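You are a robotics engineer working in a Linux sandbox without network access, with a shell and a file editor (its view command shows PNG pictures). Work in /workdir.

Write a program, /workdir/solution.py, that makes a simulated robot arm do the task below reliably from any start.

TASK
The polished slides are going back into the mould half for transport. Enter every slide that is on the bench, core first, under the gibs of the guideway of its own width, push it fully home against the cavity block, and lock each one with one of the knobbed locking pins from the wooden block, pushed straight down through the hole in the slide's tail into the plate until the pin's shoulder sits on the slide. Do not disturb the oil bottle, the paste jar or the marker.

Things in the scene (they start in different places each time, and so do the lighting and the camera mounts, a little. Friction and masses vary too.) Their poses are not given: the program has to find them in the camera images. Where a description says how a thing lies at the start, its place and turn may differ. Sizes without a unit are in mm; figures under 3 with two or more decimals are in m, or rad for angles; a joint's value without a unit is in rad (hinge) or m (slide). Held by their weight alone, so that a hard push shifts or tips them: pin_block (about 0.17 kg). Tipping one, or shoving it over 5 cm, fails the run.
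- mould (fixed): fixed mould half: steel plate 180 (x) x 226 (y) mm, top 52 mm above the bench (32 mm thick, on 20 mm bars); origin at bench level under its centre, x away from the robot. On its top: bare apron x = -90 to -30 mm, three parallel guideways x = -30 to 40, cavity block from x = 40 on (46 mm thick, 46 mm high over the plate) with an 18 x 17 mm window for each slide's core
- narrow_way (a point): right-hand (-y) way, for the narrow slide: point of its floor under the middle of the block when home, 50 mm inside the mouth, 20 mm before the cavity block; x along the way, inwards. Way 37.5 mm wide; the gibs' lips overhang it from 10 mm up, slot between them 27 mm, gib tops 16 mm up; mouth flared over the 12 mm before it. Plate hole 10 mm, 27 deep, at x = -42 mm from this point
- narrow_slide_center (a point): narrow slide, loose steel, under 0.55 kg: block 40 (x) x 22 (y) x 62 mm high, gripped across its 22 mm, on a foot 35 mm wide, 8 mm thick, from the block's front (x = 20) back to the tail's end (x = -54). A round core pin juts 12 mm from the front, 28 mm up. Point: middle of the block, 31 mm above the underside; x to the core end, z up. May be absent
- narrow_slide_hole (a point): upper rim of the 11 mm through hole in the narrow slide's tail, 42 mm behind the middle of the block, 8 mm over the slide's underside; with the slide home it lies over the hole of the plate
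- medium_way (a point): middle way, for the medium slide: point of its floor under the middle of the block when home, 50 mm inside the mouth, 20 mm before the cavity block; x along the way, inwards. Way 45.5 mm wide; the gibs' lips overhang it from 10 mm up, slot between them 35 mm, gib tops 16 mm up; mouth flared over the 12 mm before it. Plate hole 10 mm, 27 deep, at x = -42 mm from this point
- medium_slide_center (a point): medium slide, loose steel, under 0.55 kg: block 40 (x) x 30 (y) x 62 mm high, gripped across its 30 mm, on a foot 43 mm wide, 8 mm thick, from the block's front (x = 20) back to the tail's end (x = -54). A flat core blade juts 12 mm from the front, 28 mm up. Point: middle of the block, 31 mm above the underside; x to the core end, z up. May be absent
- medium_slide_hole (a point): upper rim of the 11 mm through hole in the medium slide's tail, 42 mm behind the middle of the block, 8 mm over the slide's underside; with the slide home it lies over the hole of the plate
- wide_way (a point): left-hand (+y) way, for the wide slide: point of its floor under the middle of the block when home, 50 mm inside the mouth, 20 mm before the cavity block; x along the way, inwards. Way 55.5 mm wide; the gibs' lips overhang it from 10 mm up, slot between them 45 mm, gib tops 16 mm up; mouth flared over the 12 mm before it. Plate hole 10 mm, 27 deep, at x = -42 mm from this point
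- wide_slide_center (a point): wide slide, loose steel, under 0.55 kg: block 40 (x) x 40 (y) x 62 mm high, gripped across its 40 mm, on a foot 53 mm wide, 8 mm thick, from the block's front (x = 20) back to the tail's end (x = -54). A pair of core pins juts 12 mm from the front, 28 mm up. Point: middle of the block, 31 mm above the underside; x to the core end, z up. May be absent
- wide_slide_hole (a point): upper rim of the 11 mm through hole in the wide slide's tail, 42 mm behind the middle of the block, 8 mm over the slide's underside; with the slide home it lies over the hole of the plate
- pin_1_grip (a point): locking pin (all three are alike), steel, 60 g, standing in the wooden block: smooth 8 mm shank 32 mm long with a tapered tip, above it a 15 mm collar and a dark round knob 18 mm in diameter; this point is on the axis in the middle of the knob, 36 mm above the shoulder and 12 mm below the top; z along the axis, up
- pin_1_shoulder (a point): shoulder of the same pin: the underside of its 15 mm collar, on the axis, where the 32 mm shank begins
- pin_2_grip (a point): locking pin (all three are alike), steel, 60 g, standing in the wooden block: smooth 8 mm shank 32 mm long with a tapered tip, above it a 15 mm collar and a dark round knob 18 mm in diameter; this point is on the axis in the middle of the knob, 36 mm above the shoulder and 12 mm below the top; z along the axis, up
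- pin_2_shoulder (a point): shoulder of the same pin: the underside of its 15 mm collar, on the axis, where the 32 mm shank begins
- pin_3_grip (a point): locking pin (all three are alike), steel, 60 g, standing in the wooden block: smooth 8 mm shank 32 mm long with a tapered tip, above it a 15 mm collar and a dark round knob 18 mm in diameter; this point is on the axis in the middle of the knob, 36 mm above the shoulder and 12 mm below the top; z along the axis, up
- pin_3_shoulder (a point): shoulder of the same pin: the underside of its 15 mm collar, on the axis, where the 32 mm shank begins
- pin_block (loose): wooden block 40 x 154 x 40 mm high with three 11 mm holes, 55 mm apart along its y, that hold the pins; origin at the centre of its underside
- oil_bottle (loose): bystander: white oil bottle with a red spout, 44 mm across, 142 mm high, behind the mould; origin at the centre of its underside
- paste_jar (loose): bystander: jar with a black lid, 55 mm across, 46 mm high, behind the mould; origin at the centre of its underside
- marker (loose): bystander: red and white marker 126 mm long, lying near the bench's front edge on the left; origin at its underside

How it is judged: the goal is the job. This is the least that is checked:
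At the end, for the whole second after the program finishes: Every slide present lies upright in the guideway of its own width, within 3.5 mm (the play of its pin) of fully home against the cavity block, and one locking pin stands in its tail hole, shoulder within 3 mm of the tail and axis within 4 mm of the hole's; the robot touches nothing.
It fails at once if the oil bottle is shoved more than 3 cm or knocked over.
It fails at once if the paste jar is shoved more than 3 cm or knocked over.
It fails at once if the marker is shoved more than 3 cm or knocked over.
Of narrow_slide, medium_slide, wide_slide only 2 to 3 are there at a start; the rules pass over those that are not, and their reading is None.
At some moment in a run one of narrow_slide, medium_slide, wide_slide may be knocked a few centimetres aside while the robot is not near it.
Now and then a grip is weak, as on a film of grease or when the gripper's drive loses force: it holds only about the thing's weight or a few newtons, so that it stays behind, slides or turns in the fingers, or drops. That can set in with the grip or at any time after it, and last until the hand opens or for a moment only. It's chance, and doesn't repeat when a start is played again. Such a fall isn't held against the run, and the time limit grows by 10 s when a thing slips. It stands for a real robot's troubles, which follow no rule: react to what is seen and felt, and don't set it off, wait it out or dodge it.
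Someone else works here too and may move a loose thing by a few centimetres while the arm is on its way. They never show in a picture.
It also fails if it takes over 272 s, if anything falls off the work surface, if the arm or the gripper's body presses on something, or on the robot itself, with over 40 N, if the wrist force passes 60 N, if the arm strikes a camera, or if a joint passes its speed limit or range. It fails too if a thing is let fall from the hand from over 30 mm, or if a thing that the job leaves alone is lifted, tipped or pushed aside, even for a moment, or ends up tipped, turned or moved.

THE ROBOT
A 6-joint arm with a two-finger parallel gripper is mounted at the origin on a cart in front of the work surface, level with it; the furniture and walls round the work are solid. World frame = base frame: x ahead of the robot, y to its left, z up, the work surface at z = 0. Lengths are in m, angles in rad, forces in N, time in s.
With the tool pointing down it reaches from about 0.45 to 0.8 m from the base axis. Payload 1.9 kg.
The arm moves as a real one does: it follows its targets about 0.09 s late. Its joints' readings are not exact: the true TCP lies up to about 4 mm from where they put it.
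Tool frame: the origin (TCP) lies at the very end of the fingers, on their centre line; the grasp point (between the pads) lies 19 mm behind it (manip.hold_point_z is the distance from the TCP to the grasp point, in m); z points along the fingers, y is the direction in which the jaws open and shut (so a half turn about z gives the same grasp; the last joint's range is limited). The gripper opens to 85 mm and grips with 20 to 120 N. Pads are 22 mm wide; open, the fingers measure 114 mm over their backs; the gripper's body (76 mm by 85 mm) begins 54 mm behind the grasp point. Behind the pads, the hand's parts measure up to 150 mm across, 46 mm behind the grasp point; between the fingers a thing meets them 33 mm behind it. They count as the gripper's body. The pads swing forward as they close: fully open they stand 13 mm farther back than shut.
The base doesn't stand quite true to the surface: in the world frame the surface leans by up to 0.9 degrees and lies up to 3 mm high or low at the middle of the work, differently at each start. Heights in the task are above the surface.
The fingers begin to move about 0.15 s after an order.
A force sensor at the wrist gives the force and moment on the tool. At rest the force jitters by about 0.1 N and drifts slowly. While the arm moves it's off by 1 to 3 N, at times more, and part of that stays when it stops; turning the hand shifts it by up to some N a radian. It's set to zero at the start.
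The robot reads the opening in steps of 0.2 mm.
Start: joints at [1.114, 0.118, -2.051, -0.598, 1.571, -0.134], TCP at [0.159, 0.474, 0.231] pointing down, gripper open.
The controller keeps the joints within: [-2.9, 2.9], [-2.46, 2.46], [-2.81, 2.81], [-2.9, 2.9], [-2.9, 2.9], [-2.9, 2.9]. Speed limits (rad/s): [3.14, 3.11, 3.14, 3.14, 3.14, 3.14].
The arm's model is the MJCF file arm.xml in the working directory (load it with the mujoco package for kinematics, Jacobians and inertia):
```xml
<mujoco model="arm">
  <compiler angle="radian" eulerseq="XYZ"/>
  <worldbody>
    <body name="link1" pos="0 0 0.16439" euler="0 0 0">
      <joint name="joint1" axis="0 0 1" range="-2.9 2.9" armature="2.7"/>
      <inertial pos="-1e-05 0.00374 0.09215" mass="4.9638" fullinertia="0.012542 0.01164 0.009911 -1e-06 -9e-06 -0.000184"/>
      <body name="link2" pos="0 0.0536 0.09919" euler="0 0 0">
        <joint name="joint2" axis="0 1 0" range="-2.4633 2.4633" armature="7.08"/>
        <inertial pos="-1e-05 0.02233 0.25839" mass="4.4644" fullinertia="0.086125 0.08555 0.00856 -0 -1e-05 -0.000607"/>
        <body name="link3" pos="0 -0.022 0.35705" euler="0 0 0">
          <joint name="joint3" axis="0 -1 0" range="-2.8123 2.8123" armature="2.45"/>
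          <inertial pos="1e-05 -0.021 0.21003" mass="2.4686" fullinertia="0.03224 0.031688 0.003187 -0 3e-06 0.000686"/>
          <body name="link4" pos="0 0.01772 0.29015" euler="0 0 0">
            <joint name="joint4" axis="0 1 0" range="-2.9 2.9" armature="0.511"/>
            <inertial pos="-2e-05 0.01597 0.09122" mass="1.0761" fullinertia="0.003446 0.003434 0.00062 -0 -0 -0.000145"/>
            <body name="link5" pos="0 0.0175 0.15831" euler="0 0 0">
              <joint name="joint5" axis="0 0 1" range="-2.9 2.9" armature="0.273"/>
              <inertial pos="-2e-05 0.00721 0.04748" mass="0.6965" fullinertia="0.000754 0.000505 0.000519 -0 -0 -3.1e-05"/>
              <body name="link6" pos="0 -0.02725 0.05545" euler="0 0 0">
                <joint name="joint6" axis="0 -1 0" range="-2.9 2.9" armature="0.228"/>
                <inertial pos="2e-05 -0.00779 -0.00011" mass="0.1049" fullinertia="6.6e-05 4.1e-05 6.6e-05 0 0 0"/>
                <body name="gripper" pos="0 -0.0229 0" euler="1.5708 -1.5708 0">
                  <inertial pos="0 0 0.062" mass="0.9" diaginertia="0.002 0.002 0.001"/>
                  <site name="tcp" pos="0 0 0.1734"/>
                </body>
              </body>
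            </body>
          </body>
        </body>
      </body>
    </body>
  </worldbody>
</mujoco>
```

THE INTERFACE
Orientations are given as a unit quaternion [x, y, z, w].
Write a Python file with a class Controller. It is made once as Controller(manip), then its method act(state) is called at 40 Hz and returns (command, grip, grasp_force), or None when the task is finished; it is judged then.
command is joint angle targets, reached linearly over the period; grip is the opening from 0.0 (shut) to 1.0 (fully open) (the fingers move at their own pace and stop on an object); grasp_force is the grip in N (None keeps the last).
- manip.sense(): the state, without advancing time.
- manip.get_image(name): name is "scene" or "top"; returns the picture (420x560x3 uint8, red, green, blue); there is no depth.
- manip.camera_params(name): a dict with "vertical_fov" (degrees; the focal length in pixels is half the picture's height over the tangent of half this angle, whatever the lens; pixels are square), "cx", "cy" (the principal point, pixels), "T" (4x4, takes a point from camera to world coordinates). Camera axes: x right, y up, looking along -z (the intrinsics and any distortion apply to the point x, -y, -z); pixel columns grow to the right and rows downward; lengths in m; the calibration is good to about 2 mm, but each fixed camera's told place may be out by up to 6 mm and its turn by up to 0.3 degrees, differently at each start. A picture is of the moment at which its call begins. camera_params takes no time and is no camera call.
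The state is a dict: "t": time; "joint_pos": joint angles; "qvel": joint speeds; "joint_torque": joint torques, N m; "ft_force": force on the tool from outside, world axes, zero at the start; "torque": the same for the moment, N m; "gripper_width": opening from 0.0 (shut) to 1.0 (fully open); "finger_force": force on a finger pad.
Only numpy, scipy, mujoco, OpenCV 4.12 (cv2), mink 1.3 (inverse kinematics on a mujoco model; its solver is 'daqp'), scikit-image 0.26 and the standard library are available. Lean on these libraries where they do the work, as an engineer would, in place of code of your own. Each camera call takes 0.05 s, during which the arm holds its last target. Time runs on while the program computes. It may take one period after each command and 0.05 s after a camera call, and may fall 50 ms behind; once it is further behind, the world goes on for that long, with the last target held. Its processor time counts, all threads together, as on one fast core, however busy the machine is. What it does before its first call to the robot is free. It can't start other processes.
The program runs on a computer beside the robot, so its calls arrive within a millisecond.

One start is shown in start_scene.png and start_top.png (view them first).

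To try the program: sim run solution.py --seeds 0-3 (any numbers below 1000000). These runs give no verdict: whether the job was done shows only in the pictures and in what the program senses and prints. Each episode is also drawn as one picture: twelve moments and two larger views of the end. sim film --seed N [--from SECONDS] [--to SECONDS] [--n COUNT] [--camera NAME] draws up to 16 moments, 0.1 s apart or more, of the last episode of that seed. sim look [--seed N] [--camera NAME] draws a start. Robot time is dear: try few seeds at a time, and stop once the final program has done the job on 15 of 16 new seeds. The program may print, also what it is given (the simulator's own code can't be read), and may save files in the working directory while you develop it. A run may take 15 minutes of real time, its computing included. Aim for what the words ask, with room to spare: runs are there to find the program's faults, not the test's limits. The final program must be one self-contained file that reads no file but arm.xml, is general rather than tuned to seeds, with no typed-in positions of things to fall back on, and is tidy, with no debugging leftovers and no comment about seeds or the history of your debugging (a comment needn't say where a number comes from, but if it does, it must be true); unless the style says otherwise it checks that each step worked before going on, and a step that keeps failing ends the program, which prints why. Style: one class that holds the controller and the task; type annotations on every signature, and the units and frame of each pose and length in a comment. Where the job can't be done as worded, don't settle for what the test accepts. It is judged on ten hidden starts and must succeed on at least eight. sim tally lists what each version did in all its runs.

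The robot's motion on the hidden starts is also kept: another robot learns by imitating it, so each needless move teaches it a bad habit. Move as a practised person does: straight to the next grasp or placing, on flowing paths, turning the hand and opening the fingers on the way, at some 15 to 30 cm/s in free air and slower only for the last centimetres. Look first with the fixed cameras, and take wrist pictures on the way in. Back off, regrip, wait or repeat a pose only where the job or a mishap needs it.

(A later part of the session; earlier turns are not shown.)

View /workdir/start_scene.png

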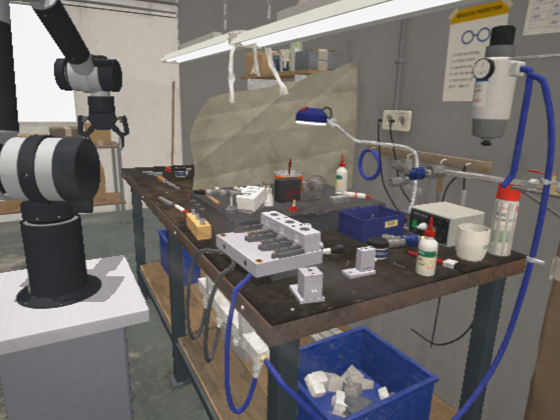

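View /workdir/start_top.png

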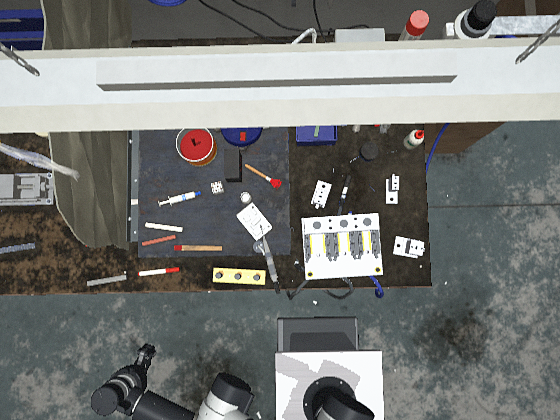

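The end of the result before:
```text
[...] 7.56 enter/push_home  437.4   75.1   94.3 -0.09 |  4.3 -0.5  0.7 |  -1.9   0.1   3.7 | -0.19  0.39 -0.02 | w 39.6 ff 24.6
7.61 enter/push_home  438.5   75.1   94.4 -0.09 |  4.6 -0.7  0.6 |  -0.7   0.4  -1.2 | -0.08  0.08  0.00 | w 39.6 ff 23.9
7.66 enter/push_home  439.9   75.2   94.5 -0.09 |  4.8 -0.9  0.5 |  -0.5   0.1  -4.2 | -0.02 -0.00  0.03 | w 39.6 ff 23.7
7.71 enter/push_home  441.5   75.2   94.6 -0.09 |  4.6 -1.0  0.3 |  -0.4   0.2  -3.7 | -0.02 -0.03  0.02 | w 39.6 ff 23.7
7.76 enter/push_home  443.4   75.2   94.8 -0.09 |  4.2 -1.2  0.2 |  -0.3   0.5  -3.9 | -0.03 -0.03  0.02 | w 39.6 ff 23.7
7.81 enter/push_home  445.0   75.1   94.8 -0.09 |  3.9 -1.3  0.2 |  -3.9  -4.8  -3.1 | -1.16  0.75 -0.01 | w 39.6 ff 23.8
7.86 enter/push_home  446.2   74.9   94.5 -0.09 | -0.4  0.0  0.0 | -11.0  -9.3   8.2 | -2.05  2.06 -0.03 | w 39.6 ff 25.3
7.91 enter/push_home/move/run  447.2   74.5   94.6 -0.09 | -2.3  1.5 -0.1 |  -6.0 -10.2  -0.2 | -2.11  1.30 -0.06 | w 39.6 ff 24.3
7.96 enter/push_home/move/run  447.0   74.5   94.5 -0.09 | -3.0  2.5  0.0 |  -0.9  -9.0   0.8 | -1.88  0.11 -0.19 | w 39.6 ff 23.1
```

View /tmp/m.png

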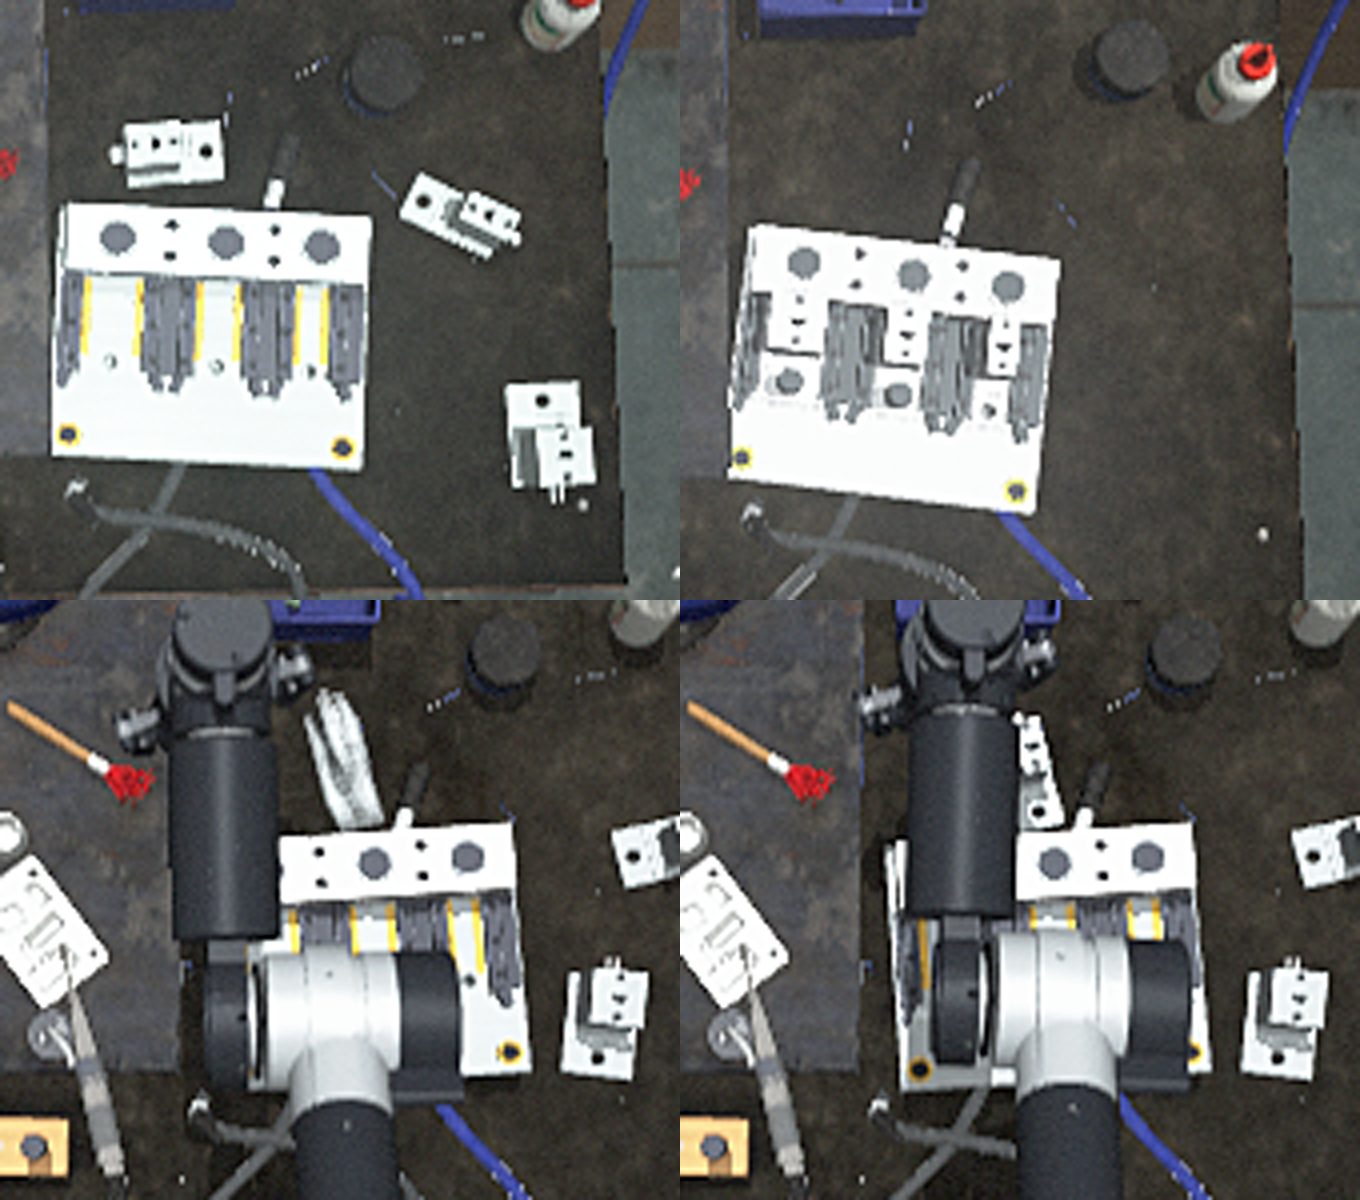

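```bash
cd /workdir; cat > /tmp/j.py <<'E'
import sys; sys.path.insert(0,'/workdir/dev')
from t1 import *
import os
ims=[]
for f in sorted(glob.glob('/workdir/logs/*.pkl')):
    k=os.path.basename(f)[:6]
    if k=='419412': continue
    d=readlog(k); pic=d['pic'][0][2]
    c=Controller(Fake({'top_p':d['cams'][0]['top'],'scene_p':d['cams'][0]['scene'],'state':d['pic'][0][3]}))
    p=cv2.GaussianBlur(pic.astype(np.float32),(0,0),.8); r,g,b=cv2.split(p)
    angle = np.linspace(-0.6, 0.1, 20); arc = np.c_[np.cos(angle), np.sin(angle), 0 * angle]
    zone = cv2.fillPoly(np.zeros(PICTURE, np.uint8), [c._project("top", np.r_[0.6 * arc, 0.9 * arc[::-1]]).astype(np.int32)], 1) > 0
    hue=(b-r)/(b+r+10); med=np.median(hue[zone])
    lid=np.clip((hue-med)/.08,0,.9)*(g<90)*(hue-med<.25); lid=lid.astype(np.float32)
    jar=c._shape(c._prism(c._disc(0,0,55,8),46,46)); bot=c._shape(c._prism(c._disc(0,0,20,6),125,125,DARK)+c._prism(c._disc(0,0,44,8),0,100))
    st=c._steel(pic); ev=np.ones(PICTURE,bool)
    t=time.process_time()
    J=[c._match(('top',lid,np.minimum(lid,.25),ev),jar,n,.02,[0]) for n in c._blobs((lid>.5)&zone,150,700,.046)]
    B=[c._match(('top',st,np.minimum(st,.25),ev),bot,n,.02,[0]) for n in c._blobs((st>.45)&zone,80,600,.07)]
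    print(k,'jar',[(a[:2],round(b_),round(s,2)) for a,b_,s in J],'bottle',[(a[:2],round(b_),round(s,2)) for a,b_,s in B],round(time.process_time()-t,2))
    ims.append(np.vstack([pic[110:200,300:450],cv2.cvtColor((lid*255).astype(np.uint8),8)[110:200,300:450]]))
ims+= [ims[0]*0]*(15-len(ims))
cv2.imwrite('/tmp/m.png',cv2.resize(np.vstack([np.hstack(ims[i:i+5]) for i in (0,5,10)]),None,fx=2,fy=2)[:,:,::-1])
E
export OMP_NUM_THREADS=1 OPENBLAS_NUM_THREADS=1; python /tmp/j.py
```

View /tmp/m.png

```text
385058 jar [(array([ 0.722, -0.098]), 111, 0.47), (array([ 0.703, -0.342]), -57, -0.36)] bottle [(array([ 0.677, -0.182]), 113, 0.33), (array([ 0.564, -0.193]), 187, 0.31), (array([0.648, 0.017]), 87, 0.36), (array([ 0.754, -0.26 ]), 54, 0.38)] 0.05
385319 jar [(array([ 0.706, -0.342]), 22, 0.1), (array([ 0.726, -0.119]), 182, 0.67)] bottle [(array([0.693, 0.003]), 123, 0.36), (array([ 0.57 , -0.242]), 2, 0.01), (array([ 0.792, -0.248]), 35, 0.2)] 0.04
387829 jar [(array([ 0.687, -0.371]), -3, -0.01), (array([ 0.731, -0.152]), 176, 0.62), (array([ 0.82, -0.04]), -165, -2.96)] bottle [(array([ 0.539, -0.258]), 140, 0.35), (array([ 0.734, -0.271]), 36, 0.27)] 0.04
395005 jar [(array([ 0.782, -0.015]), -116, -0.71), (array([ 0.697, -0.333]), -63, -0.39)] bottle [(array([ 0.541, -0.233]), 134, 0.35), (array([ 0.721, -0.259]), 49, 0.44)] 0.03
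395833 jar [(array([ 0.699, -0.384]), 82, 0.29), (array([ 0.74 , -0.183]), 140, 0.54)] bottle [(array([ 0.581, -0.019]), 173, 0.3), (array([0.693, 0.033]), 5, 0.02), (array([ 0.538, -0.253]), 90, 0.24), (array([ 0.734, -0.266]), 38, 0.37)] 0.05
398252 jar [(array([ 0.739, -0.114]), 164, 0.64), (array([ 0.716, -0.357]), -49, -0.3)] bottle [(array([0.644, 0.031]), 56, 0.2), (array([ 0.677, -0.188]), 8, 0.03), (array([ 0.764, -0.276]), 68, 0.46)] 0.04
401147 jar [(array([ 0.702, -0.375]), -8, -0.03), (array([ 0.711, -0.163]), 185, 0.66)] bottle [(array([0.671, 0.017]), 123, 0.45), (array([ 0.766, -0.259]), 14, 0.12)] 0.03
402014 jar [(array([ 0.704, -0.351]), 95, 0.34), (array([ 0.713, -0.161]), 188, 0.67)] bottle [(array([0.691, 0.029]), 115, 0.33), (array([ 0.6  , -0.186]), 52, 0.16), (array([ 0.574, -0.073]), 156, 0.3), (array([ 0.774, -0.271]), 27, 0.27)] 0.05
408000 jar [(array([ 0.706, -0.345]), 47, 0.19), (array([ 0.764, -0.134]), 155, 0.58)] bottle [(array([ 0.621, -0.266]), 54, 0.17), (array([ 0.701, -0.01 ]), -25, -0.12), (array([ 0.802, -0.239]), 30, 0.23)] 0.04
409878 jar [(array([ 0.704, -0.33 ]), -60, -0.34), (array([ 0.72 , -0.149]), 118, 0.52)] bottle [(array([ 0.579, -0.017]), 149, 0.28), (array([ 0.596, -0.198]), 113, 0.31), (array([0.709, 0.039]), 43, 0.14), (array([ 0.732, -0.254]), 48, 0.39)] 0.05
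419137 jar [(array([ 0.7  , -0.354]), -26, -0.14), (array([0.777, 0.004]), -116, -0.79)] bottle [(array([ 0.592, -0.236]), 131, 0.42), (array([0.583, 0.015]), 136, 0.36), (array([ 0.784, -0.252]), 69, 0.56)] 0.04
423255 jar [(array([ 0.702, -0.158]), 70, 0.4), (array([ 0.709, -0.335]), -85, -0.66)] bottle [(array([ 0.604, -0.262]), 128, 0.33), (array([0.625, 0.013]), 100, 0.37), (array([ 0.763, -0.262]), 39, 0.3)] 0.04
431972 jar [(array([0.778, 0.029]), -116, -0.73), (array([ 0.733, -0.321]), -172, -2.3)] bottle [(array([0.659, 0.025]), 99, 0.24), (array([ 0.614, -0.207]), 12, 0.05), (array([ 0.76 , -0.267]), 64, 0.51)] 0.04
433858 jar [(array([ 0.702, -0.336]), -50, -0.29)] bottle [(array([0.698, 0.034]), 98, 0.27), (array([ 0.64 , -0.232]), 49, 0.15), (array([ 0.759, -0.248]), 34, 0.32)] 0.03
436967 jar [(array([ 0.708, -0.337]), -63, -0.42), (array([ 0.709, -0.112]), 117, 0.51)] bottle [(array([ 0.591, -0.192]), 109, 0.36), (array([0.652, 0.059]), 61, 0.28), (array([ 0.58 , -0.059]), 159, 0.32), (array([ 0.771, -0.259]), 51, 0.4)] 0.05
```

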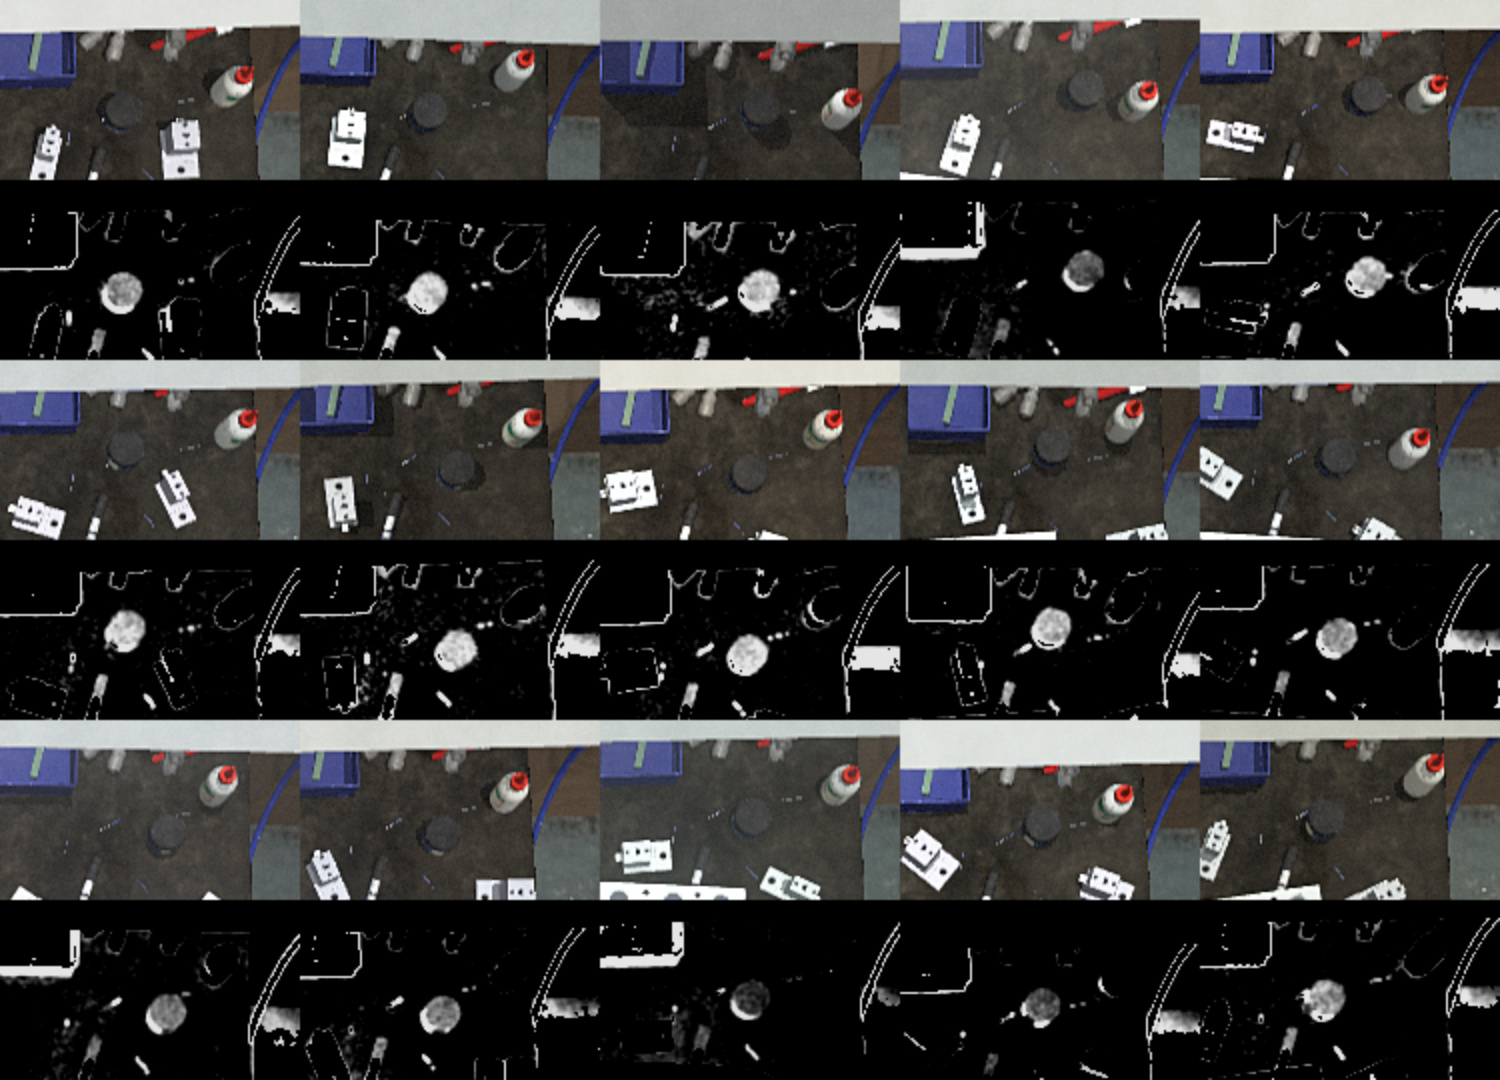

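```bash
cd /workdir; cat > /tmp/e3.py <<'E'
from ed import F
h=F('head.py')
h.r('''SLIDE_GRIP = np.array([-0.003, 0.0, 0.046])                     # place of the grasp point
''','''SLIDE_LENGTH = 0.040                                            # of the block
SLIDE_GRIP = np.array([-0.003, 0.0, 0.046])                     # place of the grasp point
CROSS_GRIP = np.array([0.0, 0.0, 0.060])                        # the same, end to end over the core
''')
h.r('''GRIP = 22.0''','''# The hand's outline, m: half thickness, reach outside the pad's face, height over the grasp point.
FINGER = ((0.011, 0.015, -FINGER_TIP), (0.014, 0.024, 0.022), (0.014, 0.033, 0.030))
BODY = (0.038, 0.043, 0.054)                # its half thickness, half width and lower end
GRIP = 22.0''')
h.r('''CREEP = 0.010                               # m/s, into a contact
''','''GENTLE, CREEP = 0.055, 0.010                # m/s: close to things; into a contact
''')
h.r("View = tuple","Solid = tuple[Array, Sequence[float], float, float]     # pose; x0, x1, y0, y1; rounding; top (m)\nView = tuple")
h.w()

m=F('motion.py')
m.r("        self.unsure: set[str]","        self.fixtures: list[Solid] = []                     # mould, bystanders, things bumped into\n        self.unsure: set[str]")
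m.r("np.diag([0.004, 0.004,","np.diag([0.0045, 0.004,")
m.fn('_enter','''
    def _enter(self, name: str) -> Steps:
        """Take a slide from wherever it stands and bring it home in its way."""
        centred = False     # along its length, by the fingers
        for _ in range(TRIES):
            if name in self.unsure:
                yield from self._find_again(name)
            slide = self.poses[name]
            x, y, yaw = self._in_mould(slide)
            in_way = (slide[2] == PLATE_TOP and x > ENTRY_X and abs(y - WAY_Y[name]) < 0.004
                      and abs(yaw) < 0.12)
            if in_way:
                slide = self._way_pose(name, x)
            plan = self._plan_grasp(name, slide)
            if plan is None:
                centred = yield from self._shift(name)
                continue
            pick, entry, self.opening = plan
            if (yield from self._approach(name, pick, SLIDE_TOP - SLIDE_GRIP[2])):
                break
        else:
            raise RuntimeError("there is no way to take hold of it")
        self.unsure.add(name)
        yield from self._grasp(WIDTH[name])
        heading = self._heading(slide)
        grip_x = heading @ (self.hand[:3] - (self._to_arm(slide[:3]) if centred else slide[:3]))
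        if not in_way:
            yield from self._set_on_apron(name, entry)
        yield from self._push_home(name, grip_x, 0 * heading if centred else heading)
        self.unsure.discard(name)
        self.loose.remove(name)
        yield from self._release(WIDTH[name] + 0.018, look=True)
''')
m.fn('_plan_grasp','''
    def _plan_grasp(self, name: str, slide: Array) -> tuple[Array, Array, float] | None:
        """Hand poses for taking a slide at the given pose and for setting it on the apron, and the
        opening (m); None if the hand has no room there or the wrist cannot turn that far."""
        places = slide, self._way_pose(name, ENTRY_X), self._way_pose(name, HOME_X)
        for lean in np.arange(0, 0.36, 0.05):   # leaning outwards unfolds the elbow near the base
            if abs(self._solve(self._hold(places[1], SLIDE_GRIP, 0, lean))[2]) < ELBOW_LIMIT:
                break
        opening = self._room(name, self._hold(slide, SLIDE_GRIP, 0, lean), WIDTH[name])
        best, least = None, np.inf
        for turn, tilt in ((0, lean), (np.pi, -lean)) if opening else ():
            poses = [self._hold(place, SLIDE_GRIP, turn, tilt) for place in places]
            wrist = np.array([self._solve(pose)[5] for pose in poses])
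            travel = abs(wrist[0] - self.joints[5]) + abs(wrist[1] - wrist[0])
            if np.abs(wrist).max() < WRIST_LIMIT and travel < least:
                best, least = (poses[0], poses[1], opening), travel
        return best
''')
m.fn('_slide_grasp','''
    def _hold(self, slide: Array, point: Array, turn: float, lean: float = 0.0) -> Array:
        """Hand pose at a point (m, slide frame) of a slide, turned against it by turn (rad)."""
        pose = np.r_[self._to_arm(self._place(slide, point)), slide[3] + turn, lean]
        pose[3] += 2 * np.pi * np.round(self._solve(pose)[5] / (2 * np.pi))
        return pose

    def _room(self, name: str, pose: Array, width: float) -> float:
        """The opening (m) with which the hand can safely come down to pose round a slide of that
        width (m); 0 if there is none."""
        turn = Rotation.from_euler("yz", pose[[4, 3]])
        for opening in width + np.array([0.030, 0.025, 0.020]):
            corners = np.array([(a, opening / 2 + b, c) for a, b, c in FINGER] + [BODY])
            points = [corners * (x, y, 1) for x in (-1, 0, 1) for y in (-1, 1)]
            points = pose[:3] + turn.apply(np.concatenate(points)) - np.r_[self.offset[:2], 0]
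            if self._clearance(points, name) > 0.002 + np.sqrt(self.spread[:2, :2].max()):
                return float(opening)
        return 0.0

    def _plan_shift(self, name: str) -> tuple[Array, float, Array, Array]:
        """The least move that gives a slide a pose it can be taken from.  Returns the hand pose
        for that move, the width there and the opening (m), and the slide's new pose."""
        slide = self.poses[name]
        grasps = [(self._hold(slide, CROSS_GRIP, turn), SLIDE_LENGTH) for turn in (1.57, -1.57)]
        grasps += [(self._hold(slide, SLIDE_GRIP * (0, 0, 1), turn), WIDTH[name]) for turn in (0, np.pi)]
        grasps = [(pose, width, self._room(name, pose, width)) for pose, width in grasps]
        outline = [(x, y * (WIDTH[name] / 2 + 0.0065), 0.012)
                   for x in (-0.054, -0.015, 0.030) for y in (-1, 1)]
        moves = np.array([(0, side, 0, turn) for side in (0, 0.012, -0.012, 0.024, -0.024)
                          for turn in (0, 0.2, -0.2, 0.4, -0.4, 0.8, -0.8, 1.2, -1.2)][1:])
        for move in moves[np.argsort(np.abs(moves) @ (0, 1, 0, 0.025))]:
            goal = np.r_[self._place(slide, move[:3]), slide[3] + move[3]]
            if self._clearance(self._place(goal, outline), name) < 0.010:
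                continue
            plan = self._plan_grasp(name, goal)
            if plan is None:
                continue
            best, least = None, np.inf
            for pose, width, opening in grasps:
                wrist = self._solve(pose)[5] - np.array([0, move[3]])
                travel = abs(wrist[0] - self.joints[5]) + abs(self._solve(plan[0])[5] - wrist[1])
                travel += 10 * (width != SLIDE_LENGTH)
                after = pose + np.r_[goal - slide, 0]
                if (opening and np.abs(wrist).max() < WRIST_LIMIT and travel < least
                        and self._room(name, after, width)):
                    best, least = (pose, width, opening, goal), travel
            if best is not None:
                return best
        raise RuntimeError("it is boxed in")
''')
m.r("-> tuple[Array, float, Array, Array]:","-> tuple[Array, float, float, Array]:")
m.fn('_turn_slide','''
    def _shift(self, name: str) -> Steps:
        """Move a slide a little to where it can be taken properly, and let go of it there; true
        if that has centred it along its length."""
        pick, width, self.opening, goal = self._plan_shift(name)
        slide = self.poses[name]
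        self.dbg('shift', name, width, self.opening, goal - slide)
        top = self._to_arm(slide[:3])[2] + SLIDE_TOP - pick[2]
        if not (yield from self._approach(name, pick, top)):
            return False
        self.unsure.add(name)
        yield from self._grasp(width)
        end = pick + np.r_[goal - slide, 0]
        path = self._timed(np.array([pick, pick + 0.004 * UP, end + 0.004 * UP]), CREEP)
        if not (yield from self._run(path)):
            raise RuntimeError("the slide struck something")
        yield from self._lower(end[2] - 0.003)
        yield from self._release(width + 0.020)
        self.poses[name] = goal
        self.pictures.pop(name, None)
        if not self.slipped:
            self.unsure.discard(name)
        return not self.slipped and abs(np.sin(pick[3] - slide[3])) > 0.9
''')
m.r('''        height = self._ceiling(entry, 0.075, name) + SLIDE_GRIP[2] + 0.020
        try:
            path = yield from self._lift(entry + margin * UP, height, 0.0)
            low = np.flatnonzero(path[:, 2] > min(entry[2] + 0.045, height - 0.005))[-1]
''','''        try:
            path = yield from self._lift(entry + margin * UP, SLIDE_GRIP[2], 0.0, name)
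            low = np.flatnonzero(path[:, 2] > min(entry[2] + 0.045, path[:, 2].max() - 0.005))[-1]
''')
m.r("CREEP, 0.06)","CREEP, GENTLE)")
m.r("0.06 ** 2","GENTLE ** 2")
m.r("if force[0] < -9 or left","if force[0] < -9 - min(abs(force[1]), 8) or left")
m.r('''            # Caught on the way: the moment about the fingers tells which corner.
            shift = -0.004 * np.sign(wrench[5]) if HOME_X - left < MOUTH_X - 0.004 else 0.0
''','''            # Caught before the mouth: the side force or else the moment tells which corner.
            side = np.sign(force[1] if abs(force[1]) > 5 else -wrench[5])
            shift = 0.004 * side if HOME_X - left < MOUTH_X - 0.004 else 0.0
''')
m.r('''        careful = "block" in self.unsure
        while True:''','''        for _ in range(TRIES):''')
m.r('''            pick = np.r_[self._to_arm(self._place(block, (0, self.pins[0], BLOCK_TOP + PIN_GRIP))),
                         block[3] + np.pi / 2, 0]
''','''            pick = np.r_[self._to_arm(self._next_pin() + (0, 0, PIN_GRIP)), block[3] + np.pi / 2, 0]
''')
m.r('''PIN_TOP - PIN_GRIP, careful)):
                break
''','''PIN_TOP - PIN_GRIP)):
                break
        else:
            raise RuntimeError("the pin block does not stay put")
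''')
m.r('''seat + (SHANK + max(margin, 0.005)) * UP,
                                     CLUTTER_TOP + SHANK + PIN_GRIP + 0.015, SHANK)''','''seat + (SHANK + max(margin, 0.005)) * UP, SHANK + PIN_GRIP, SHANK)''')
m.r('''        yield from self._run(path[moment:])
        yield from self._seat_pin''','''        if not (yield from self._run(path[moment:])) and self.hand[2] > seat[2] + SHANK + 0.020:
            raise RuntimeError("the pin struck something")
        yield from self._seat_pin''')
m.fn('_approach','''
    def _approach(self, name: str, pick: Array, top: float) -> Steps:
        """Bring the open hand to pick, round a thing whose top is top (m) over the grasp point.

        The thing is looked at once more, as late as the arm leaves it in sight; false if it has
        moved.  From its top on the hand goes gently, in case it has moved unseen.
        """
        level = pick[2] + top + FINGER_TIP      # the finger ends pass the top here
        route = self._route(pick, FINGER_TIP, level + 0.045)
        path = self._timed(route, gently=(0.0, level + 0.007 - pick[2]))
        if name in self.pictures:
            high = np.flatnonzero(path[:, 2] > level + 0.025)[-1]
            outline = self._silhouette("top", self._loose_shape(name), self.poses[name], 0)
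            moment = self._last_sight(path[:high], outline, 0.25)
            if not (yield from self._run(path[:moment])):
                raise RuntimeError("the hand struck something")
            path = path[moment:]
            if self._has_moved(name, self.manip.get_image("top")):
                yield from self._brake(path)
                if not self._follow(name, self.manip.get_image("top")):
                    self.unsure.add(name)
                return False
        if (yield from self._run(path)):
            return True
        # If the thing turns out to be where it was, the finger met something beside it.
        force, moment = np.split(self.wrenches[-1], 2)
        side = np.sign((moment - np.cross(-SENSOR * UP[:3], force)) @ self._heading(pick))
        finger = self._place(self.hand, (0, side * (self.opening / 2 + 0.028), -FINGER_TIP))
        before = self.poses[name]
        yield from self._find_again(name)
        self.dbg('phantom', side, finger, self.poses[name] - before)
        if np.linalg.norm(self.poses[name][:2] - before[:2]) < 0.004:
            centre = np.r_[finger[:2] - self.offset[:2], 0, 0]
            self.fixtures.append((centre, (0, 0, 0, 0), 0.020, finger[2] + 0.005))
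        raise RuntimeError("the fingers landed on something")
''')
m.r('''goal: Array, height: float, slowly: float) -> Steps:
        """Start to carry the held thing to goal, at height (m) and slowly for the first stretch
        (m); if the grip gives as it leaves its place, take it afresh.  Returns the rest of the
        timed path."""''','''goal: Array, hang: float, stretch: float, name: str = "") -> Steps:
        """Start to carry the held thing, which reaches hang (m) below the grasp point, to goal,
        gently for the first stretch (m); if the grip gives as it leaves its place, take it afresh.
        Returns the rest of the timed path."""''')
m.r("self._timed(self._route(goal, height), CREEP, slowly=slowly)","self._timed(self._route(goal, hang, skip=name), CREEP, gently=(stretch, 0.0))")
m.r('''                height = self._ceiling(above, 0.075) + SHANK + PIN_GRIP + 0.015
                yield from self._run(self._timed(self._route(above, height), CREEP))''','''                yield from self._run(self._timed(self._route(above, SHANK + PIN_GRIP), CREEP))''')
m.r("self._route(goal, goal[2])","self._route(goal, FINGER_TIP, goal[2])")
m.fn('_route','''
    def _route(self, goal: Array, hang: float, least: float = 0.0, skip: str = "") -> Array:
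        """Hand poses from the target to goal: up, round the base, and down.  In between, the hand
        is at least least (m) high and what reaches hang (m) below it clears all but slide skip."""
        start, t = self.target, np.linspace(0, 1, 30)
        bend = min(0.5, 0.07 / (np.linalg.norm(goal[:2] - start[:2]) + 1e-6))
        along = np.r_[bend * t ** 2, bend + (1 - 2 * bend) * t, 1 - bend * (1 - t) ** 2]
        a, b = (np.r_[np.hypot(*p[:2]), np.arctan2(p[1], p[0]), p[3:]] for p in (start, goal))
        radius, angle, yaw, lean = (a + np.outer(along, b - a)).T
        track = np.c_[radius * np.cos(angle), radius * np.sin(angle)]

        tops = [solid[3] for solid in self._solids(skip) if self._gaps(solid, track).min() < 0.07]
        height = max(least, max(tops, default=0.0) + hang + 0.022)
        over_clutter = self._ease((track[:, 1] - CLUTTER_Y) / 0.08 + 1)
        z = height + max(0.0, CLUTTER_TOP + hang + 0.018 - height) * over_clutter
        z += max(0.0, start[2] - z[0]) * (1 - self._ease(along))
        z += max(0.0, goal[2] - z[-1]) * self._ease(along)
        z[:30] -= min(0.04, z[0] - start[2]) * (1 - t) ** 2
        z[-30:] -= min(0.04, z[-1] - goal[2]) * t ** 2
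        return np.r_[[start], np.c_[track, z, yaw, lean], [goal]]

    @staticmethod
    def _ease(x: Array) -> Array:
        """A smooth step from 0 at x = 0 to 1 at x = 1."""
        return np.sin(np.pi / 2 * x.clip(0, 1)) ** 2
''')
m.fn('_ceiling','''
    def _solids(self, skip: str) -> list[Solid]:
        """All that the hand must keep clear of, but for the slide skip."""
        solids = list(self.fixtures)
        for name, pose in self.poses.items():
            if name in WIDTH and name != skip:
                half = WIDTH[name] / 2
                solids += [(pose, (-0.02, 0.032, -half, half), 0.0, pose[2] + SLIDE_TOP),
                           (pose, (-0.054, 0.02, -half - 0.007, half + 0.007), 0.0, pose[2] + 0.012)]
        return solids

    def _gaps(self, solid: Solid, points: Array) -> Array:
        """Level distances (m) of points (seen frame) from a solid."""
        pose, (x0, x1, y0, y1), rounding, _ = solid
        c, s = np.cos(pose[3]), np.sin(pose[3])
        local = (points[:, :2] - pose[:2]) @ np.array([[c, -s], [s, c]])
        return np.linalg.norm(local - local.clip((x0, y0), (x1, y1)), axis=1) - rounding

    def _clearance(self, points: Array, skip: str) -> float:
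        """Least level distance (m) of points (seen frame) from the solids that reach up to them."""
        return min(self._gaps(solid, points)[points[:, 2] < solid[3] + 0.004].min(initial=1.0)
                   for solid in self._solids(skip))
''')
m.r('''               slowly: float = 0.0) -> Array:''','''               gently: tuple[float, float] = (0.0, 0.0)) -> Array:''')
m.r("The first stretch slowly (m) is taken at a pace at which the arm keeps its line.","gently gives the lengths (m) of a slow stretch at the start and at the end.")
m.r("square[s < slowly] = GENTLE ** 2","square[(s < gently[0]) | (s > s[-1] - gently[1])] = GENTLE ** 2")
m.r("down = 0.045 if","down = 0.045 if")
m.w()
h=F('head.py'); h.r("# The hand's outline","SENSOR = 0.18                               # m, of the force sensor over the grasp point\n# The hand's outline"); h.w()

v=F('vision.py')
v.r('''    def _blobs(''','''    def _under(self, pixel: Array, height: float) -> Array:
        """Pose (yaw 0) on the bench under what a top pixel shows at the given height (m)."""
        to_world, focal, centre = self.cameras["top"]
        ray = to_world[:3, :3] @ np.r_[(pixel - centre) / focal * (1, -1), -1]
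        return np.r_[(to_world[:3, 3] + ray * (height - to_world[2, 3]) / ray[2])[:2], 0.0, 0.0]

    def _sector(self, radii: tuple[float, float], angles: tuple[float, float], z: float) -> Array:
        """Mask of the top picture for a ring sector round the base (m, rad) at height z (m)."""
        angle = np.linspace(*angles, 20)
        arc = np.c_[np.cos(angle), np.sin(angle), 0 * angle]
        outline = self._project("top", np.r_[radii[0] * arc, radii[1] * arc[::-1]] + (0, 0, z))
        return cv2.fillPoly(np.zeros(PICTURE, np.uint8), [outline.astype(np.int32)], 1) > 0

    def _blobs(''')
v.fn('_blobs','''
    def _blobs(self, mask: Array, least: int, most: int, height: float) -> list[Array]:
        """Poses under the blobs of least..most pixels in a mask of the top picture, taken to lie
        at the given height (m); largest first."""
        closed = cv2.morphologyEx(mask.astype(np.uint8), cv2.MORPH_CLOSE, np.ones((3, 3)))
        _, _, stats, centres = cv2.connectedComponentsWithStats(closed)
        areas = stats[:, cv2.CC_STAT_AREA]
        return [self._under(centres[k], height) for k in 1 + np.argsort(-areas[1:])
                if least <= areas[k] <= most]

    def _find_bystanders(self, picture: Array) -> None:
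        """Behind the mould, the jar shows as a bluish dark disc and the bottle as a red one."""
        red, green, blue = cv2.split(cv2.GaussianBlur(picture.astype(np.float32), (0, 0), 0.8))
        tint = (blue - red) / (blue + red + 10)
        tint = (tint - np.median(tint[self._sector((0.65, 0.8), (-0.35, 0.0), 0.0)])).clip(0, 0.05)
        lid, cap = tint * (green < 100), ((red - green) / (red + green + 10)).clip(0.1, 0.5)
        # What shows, its diameter and height; the thing's radius and height (m).
        for image, size, z, radius, top in ((lid, 0.057, 0.035, 0.029, 0.046),
                                            (cap, 0.026, 0.115, 0.025, 0.142)):
            pixels = size / 2 / 0.003
            ticks = np.arange(-round(pixels) - 4, round(pixels) + 5)
            disc = np.float32(pixels + 0.5 - np.hypot(ticks[:, None], ticks)).clip(0, 1)
            score = np.pad(cv2.matchTemplate(image, disc, cv2.TM_CCOEFF_NORMED), ticks[-1])
            zone = self._sector((0.62, 0.85), (-0.45, 0.05), z)
            _, best, _, pixel = cv2.minMaxLoc(score, zone.astype(np.uint8))
            self.dbg('round', round(best, 2), self._under(np.array(pixel), z))
            if best > 0.55:
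                self.fixtures.append((self._under(np.array(pixel), z), (0, 0, 0, 0), radius, top))
''')
a=v.s.index("        angle = np.linspace(-0.75, 0.9, 20)"); b=v.s.index("        image, everywhere =")
v.s=v.s[:a]+"        reach = self._sector((0.30, 0.83), (-0.75, 0.9), 0.0)\n"+v.s[b:]
v.r('''
        bench = reach &''','''        for bounds, top in (((-0.09, 0.09, -0.113, 0.113), PLATE_TOP),
                            ((-0.043, 0.04, -0.11, 0.11), GIB_TOP),
                            ((0.04, 0.086, -0.108, 0.108), CAVITY_TOP)):
            self.fixtures.append((self.poses["mould"], bounds, 0.0, top))
        self._find_bystanders(picture)

        bench = reach &''')
v.fn('_follow','''
    def _follow(self, name: str, picture: Array) -> bool:
        """Take up the pose of a thing that may have been shifted a little from a top picture, just
        taken; false if that does not show it well."""
        shape, near = self._loose_shape(name), self.poses[name]
        usable = self._uncovered(self.state["joint_pos"])
        radius, yaws = (0.03, (-0.1, 0, 0.1)) if name == "block" else (0.075, np.arange(-3, 4) / 5)
        pose, _, share = self._match(self._view(name, picture, usable), shape, near, radius,
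                                     near[3] + np.array(yaws))
        self.dbg('follow', name, (pose - near) * 1e3, share, usable[self._silhouette("top", shape, pose, 0)].mean())
        if share < 0.6 or usable[self._silhouette("top", shape, pose, 0)].mean() < 0.3:
            return False
        self.poses[name] = pose
        self.pictures[name] = picture, usable
        self.unsure.discard(name)
        return True
''')
v.fn('_refresh','''
    def _refresh(self) -> None:
        """Bring the poses of the loose things up to date, as far as they are in sight."""
        picture = self.manip.get_image("top")
        for name in self.loose or ["block"] * bool(self.pins):
            if name in self.unsure or name not in self.pictures or self._has_moved(name, picture):
                if not self._follow(name, picture):
                    self.unsure.add(name)

    def _next_pin(self) -> Array:
        """Shoulder (m, seen frame) of the next pin in the block; it may stand off its hole's centre."""
        block, (picture, usable) = self.poses["block"], self.pictures["block"]
        lid = self._shape(self._prism(self._box(-16, 16, -73, 73), 40, 40))
        usable = usable & self._silhouette("top", lid, block, 0)
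        hole = np.r_[self._place(block, (0, self.pins[0], BLOCK_TOP)), 0]
        view = "top", self._wood(picture), np.full(PICTURE, 0.9, np.float32), usable
        pin = self._fit([view], self.shapes["pin"], hole, 3, (0, 1))[0]
        self.dbg('knobfit', (pin - hole)[:2] * 1e3)
        return hole[:3] + (pin - hole)[:3].clip(-0.0015, 0.0015)
''')
a=v.s.index("                pin = np.r_[self._knob(name) - "); b=v.s.index('                    print(f"no pin stands')
v.s=v.s[:a]+'''                lid = self._shape(self._prism(self._disc(0, 0, 11, 6), 0, 0))
                before = self._steel(self.locked[name])
                knob = self._silhouette("top", lid, np.r_[self._knob(name), 0], 0)
                knob &= usable & (before > 0.6)
                self.dbg('inspect pin', name, knob.sum(), knob.any() and image[knob].sum() / before[knob].sum())
                if knob.sum() > 4 and image[knob].sum() > 0.85 * before[knob].sum():
'''+v.s[b:]
v.w()
w=F('wrap.py'); w.r("(a[2]<9 or a[3]>.5)","(a[2]==0 or a[2]>4 and a[3]<.65)"); w.w()
E
cd /tmp && python e3.py && cd /workdir; cat > dev/t2.py <<'E'
import sys,os; sys.path.insert(0,'/workdir/dev')
from t1 import *
for f in sorted(glob.glob('/workdir/logs/*.pkl')):
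    k=os.path.basename(f)[:6]
    if k=='419412': continue
    d=readlog(k); out=[]
    c=Controller(Fake({'top_p':d['cams'][0]['top'],'scene_p':d['cams'][0]['scene'],'state':d['pic'][0][3],'top':[d['pic'][0][2]],'scene':[d['pic'][1][2]]}))
    c.dbg=lambda *a: a[0] in('round','knobfit') and out.append(a[1:])
    c._survey(); 
    for p in PIN_Y: c.pins=[p]+[q for q in PIN_Y if q!=p]; c._next_pin()
    print(k,*out)
    for n in c.loose:
        t=time.process_time(); p=c._plan_grasp(n,c.poses[n])
        if p is None:
            s=c._plan_shift(n); print('      SHIFT',n,c._solve(s[0])[5],s[1:3],s[3]-c.poses[n],round(time.process_time()-t,3))
        elif p[2]-WIDTH[n]<.029: print('      tight',n,p[2]-WIDTH[n])
    # pin checks
    P=[p for p in d['pic'] if p[1]=='top']; c.state=P[-1][3]
    if d['log'][-1]['t']>30:
      c.homed=dict.fromkeys(c.loose); ref=[p for p in P if p[3]['joint_pos'][0]>.3 and p[0]>10]
      c.locked=dict.fromkeys(c.loose,ref[0][2]); c.dbg=lambda *a: print('         ',*a,end=';'); c._inspect(P[-1][2]); print()
E
export OMP_NUM_THREADS=1 OPENBLAS_NUM_THREADS=1; python dev/t2.py
```

```text
385058 (0.86, array([ 0.727, -0.101,  0.   ,  0.   ])) (0.95, array([ 0.759, -0.266,  0.   ,  0.   ])) (array([ 0.245, -0.02 ]),) (array([0.473, 0.014]),) (array([0.313, 0.235]),)
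          inspect pin wide 19 0.46043983;          inspect pin narrow 10 0.22679985;
385319 (0.86, array([ 0.725, -0.119,  0.   ,  0.   ])) (0.93, array([ 0.794, -0.249,  0.   ,  0.   ])) (array([0.06 , 0.168]),) (array([0.076, 0.076]),) (array([-0.141,  0.336]),)
          inspect pin wide 18 0.51199144;          inspect pin medium 16 0.50859505;          inspect pin narrow 19 0.28533152;
387829 (0.83, array([ 0.737, -0.156,  0.   ,  0.   ])) (0.96, array([ 0.739, -0.274,  0.   ,  0.   ])) (array([-0.022,  0.193]),) (array([ 0.037, -0.175]),) (array([-0.08,  0.16]),)
          inspect pin wide 14 0.53664374;          inspect pin medium 15 0.47725764;          inspect pin narrow 17 0.45357633;
395005 (0.85, array([ 0.742, -0.184,  0.   ,  0.   ])) (0.96, array([ 0.724, -0.263,  0.   ,  0.   ])) (array([0.018, 0.133]),) (array([0.032, 0.127]),) (array([ 0.053, -0.161]),)
          inspect pin medium 25 0.62485206;          inspect pin wide 20 0.6397807;          inspect pin narrow 18 1.0000063;no pin stands in the narrow slide

395833 (0.86, array([ 0.741, -0.184,  0.   ,  0.   ])) (0.95, array([ 0.74 , -0.272,  0.   ,  0.   ])) (array([ 0.223, -0.177]),) (array([0.156, 0.052]),) (array([ 0.231, -0.413]),)
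          inspect pin wide 18 0.50760424;          inspect pin narrow 15 0.29010555;
398252 (0.89, array([ 0.742, -0.115,  0.   ,  0.   ])) (0.95, array([ 0.767, -0.281,  0.   ,  0.   ])) (array([ 0.245, -0.227]),) (array([ 0.254, -0.349]),) (array([-0.048,  0.3  ]),)
          inspect pin wide 24 0.50937563;          inspect pin medium 16 0.48303533;          inspect pin narrow 16 0.47131056;
401147 (0.85, array([ 0.711, -0.162,  0.   ,  0.   ])) (0.95, array([ 0.769, -0.263,  0.   ,  0.   ])) (array([0.061, 0.029]),) (array([ 0.004, -0.286]),) (array([ 0.043, -0.472]),)
      SHIFT medium 1.4000867182854948 (0.04, 0.06) [0.  0.  0.  0.2] 0.016
          inspect pin narrow 12 0.43914378;          inspect pin medium 13 0.43563846;          inspect pin wide 12 0.5242389;
402014 (0.86, array([ 0.715, -0.16 ,  0.   ,  0.   ])) (0.96, array([ 0.777, -0.276,  0.   ,  0.   ])) (array([ 0.012, -0.042]),) (array([ 0.123, -0.042]),) (array([ 0.238, -0.173]),)
          inspect pin medium 19 0.5192084;          inspect pin wide 0 False;
408000 (0.82, array([ 0.764, -0.135,  0.   ,  0.   ])) (0.93, array([ 0.805, -0.242,  0.   ,  0.   ])) (array([ 0.174, -0.459]),) (array([-0.032, -0.04 ]),) (array([-0.145, -0.103]),)
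          inspect pin wide 15 0.50303805;          inspect pin medium 15 0.5110699;          inspect pin narrow 16 0.5160901;
409878 (0.85, array([ 0.724, -0.153,  0.   ,  0.   ])) (0.96, array([ 0.737, -0.258,  0.   ,  0.   ])) (array([-0.028, -0.143]),) (array([ 0.134, -0.104]),) (array([-0.114, -0.238]),)
          inspect pin medium 16 0.3449223;          inspect pin wide 19 0.5448752;
419137 (0.89, array([ 0.715, -0.18 ,  0.   ,  0.   ])) (0.94, array([ 0.788, -0.254,  0.   ,  0.   ])) (array([0.222, 0.072]),) (array([0.112, 0.435]),) (array([0.208, 0.052]),)
          inspect pin wide 19 0.57498986;          inspect pin medium 16 0.5356018;
423255 (0.89, array([ 0.706, -0.162,  0.   ,  0.   ])) (0.96, array([ 0.766, -0.264,  0.   ,  0.   ])) (array([ 0.514, -0.326]),) (array([0.649, 0.042]),) (array([ 0.41 , -0.233]),)
          inspect pin medium 16 0.54778314;          inspect pin wide 14 0.5927042;          inspect pin narrow 15 0.32725704;
431972 (0.82, array([ 0.717, -0.139,  0.   ,  0.   ])) (0.95, array([ 0.764, -0.271,  0.   ,  0.   ])) (array([ 0.868, -0.326]),) (array([ 0.562, -0.187]),) (array([ 0.793, -0.622]),)
      SHIFT medium -0.11973917025574358 (0.04, 0.07) [0.012 0.001 0.    0.4  ] 0.029
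433858 (0.88, array([ 0.735, -0.147,  0.   ,  0.   ])) (0.96, array([ 0.764, -0.253,  0.   ,  0.   ])) (array([ 0.634, -0.135]),) (array([ 0.85 , -0.216]),) (array([ 0.623, -0.243]),)
          inspect pin wide 20 0.5597748;          inspect pin narrow 16 0.52580684;          inspect pin medium 20 0.5197567;
436967 (0.82, array([ 0.712, -0.115,  0.   ,  0.   ])) (0.94, array([ 0.774, -0.26 ,  0.   ,  0.   ])) (array([0.159, 0.18 ]),) (array([ 0.358, -0.074]),) (array([ 0.41 , -0.079]),)
          inspect pin wide 14 0.54699045;          inspect pin medium 13 0.5357432;          inspect pin narrow 12 0.52527434;
```

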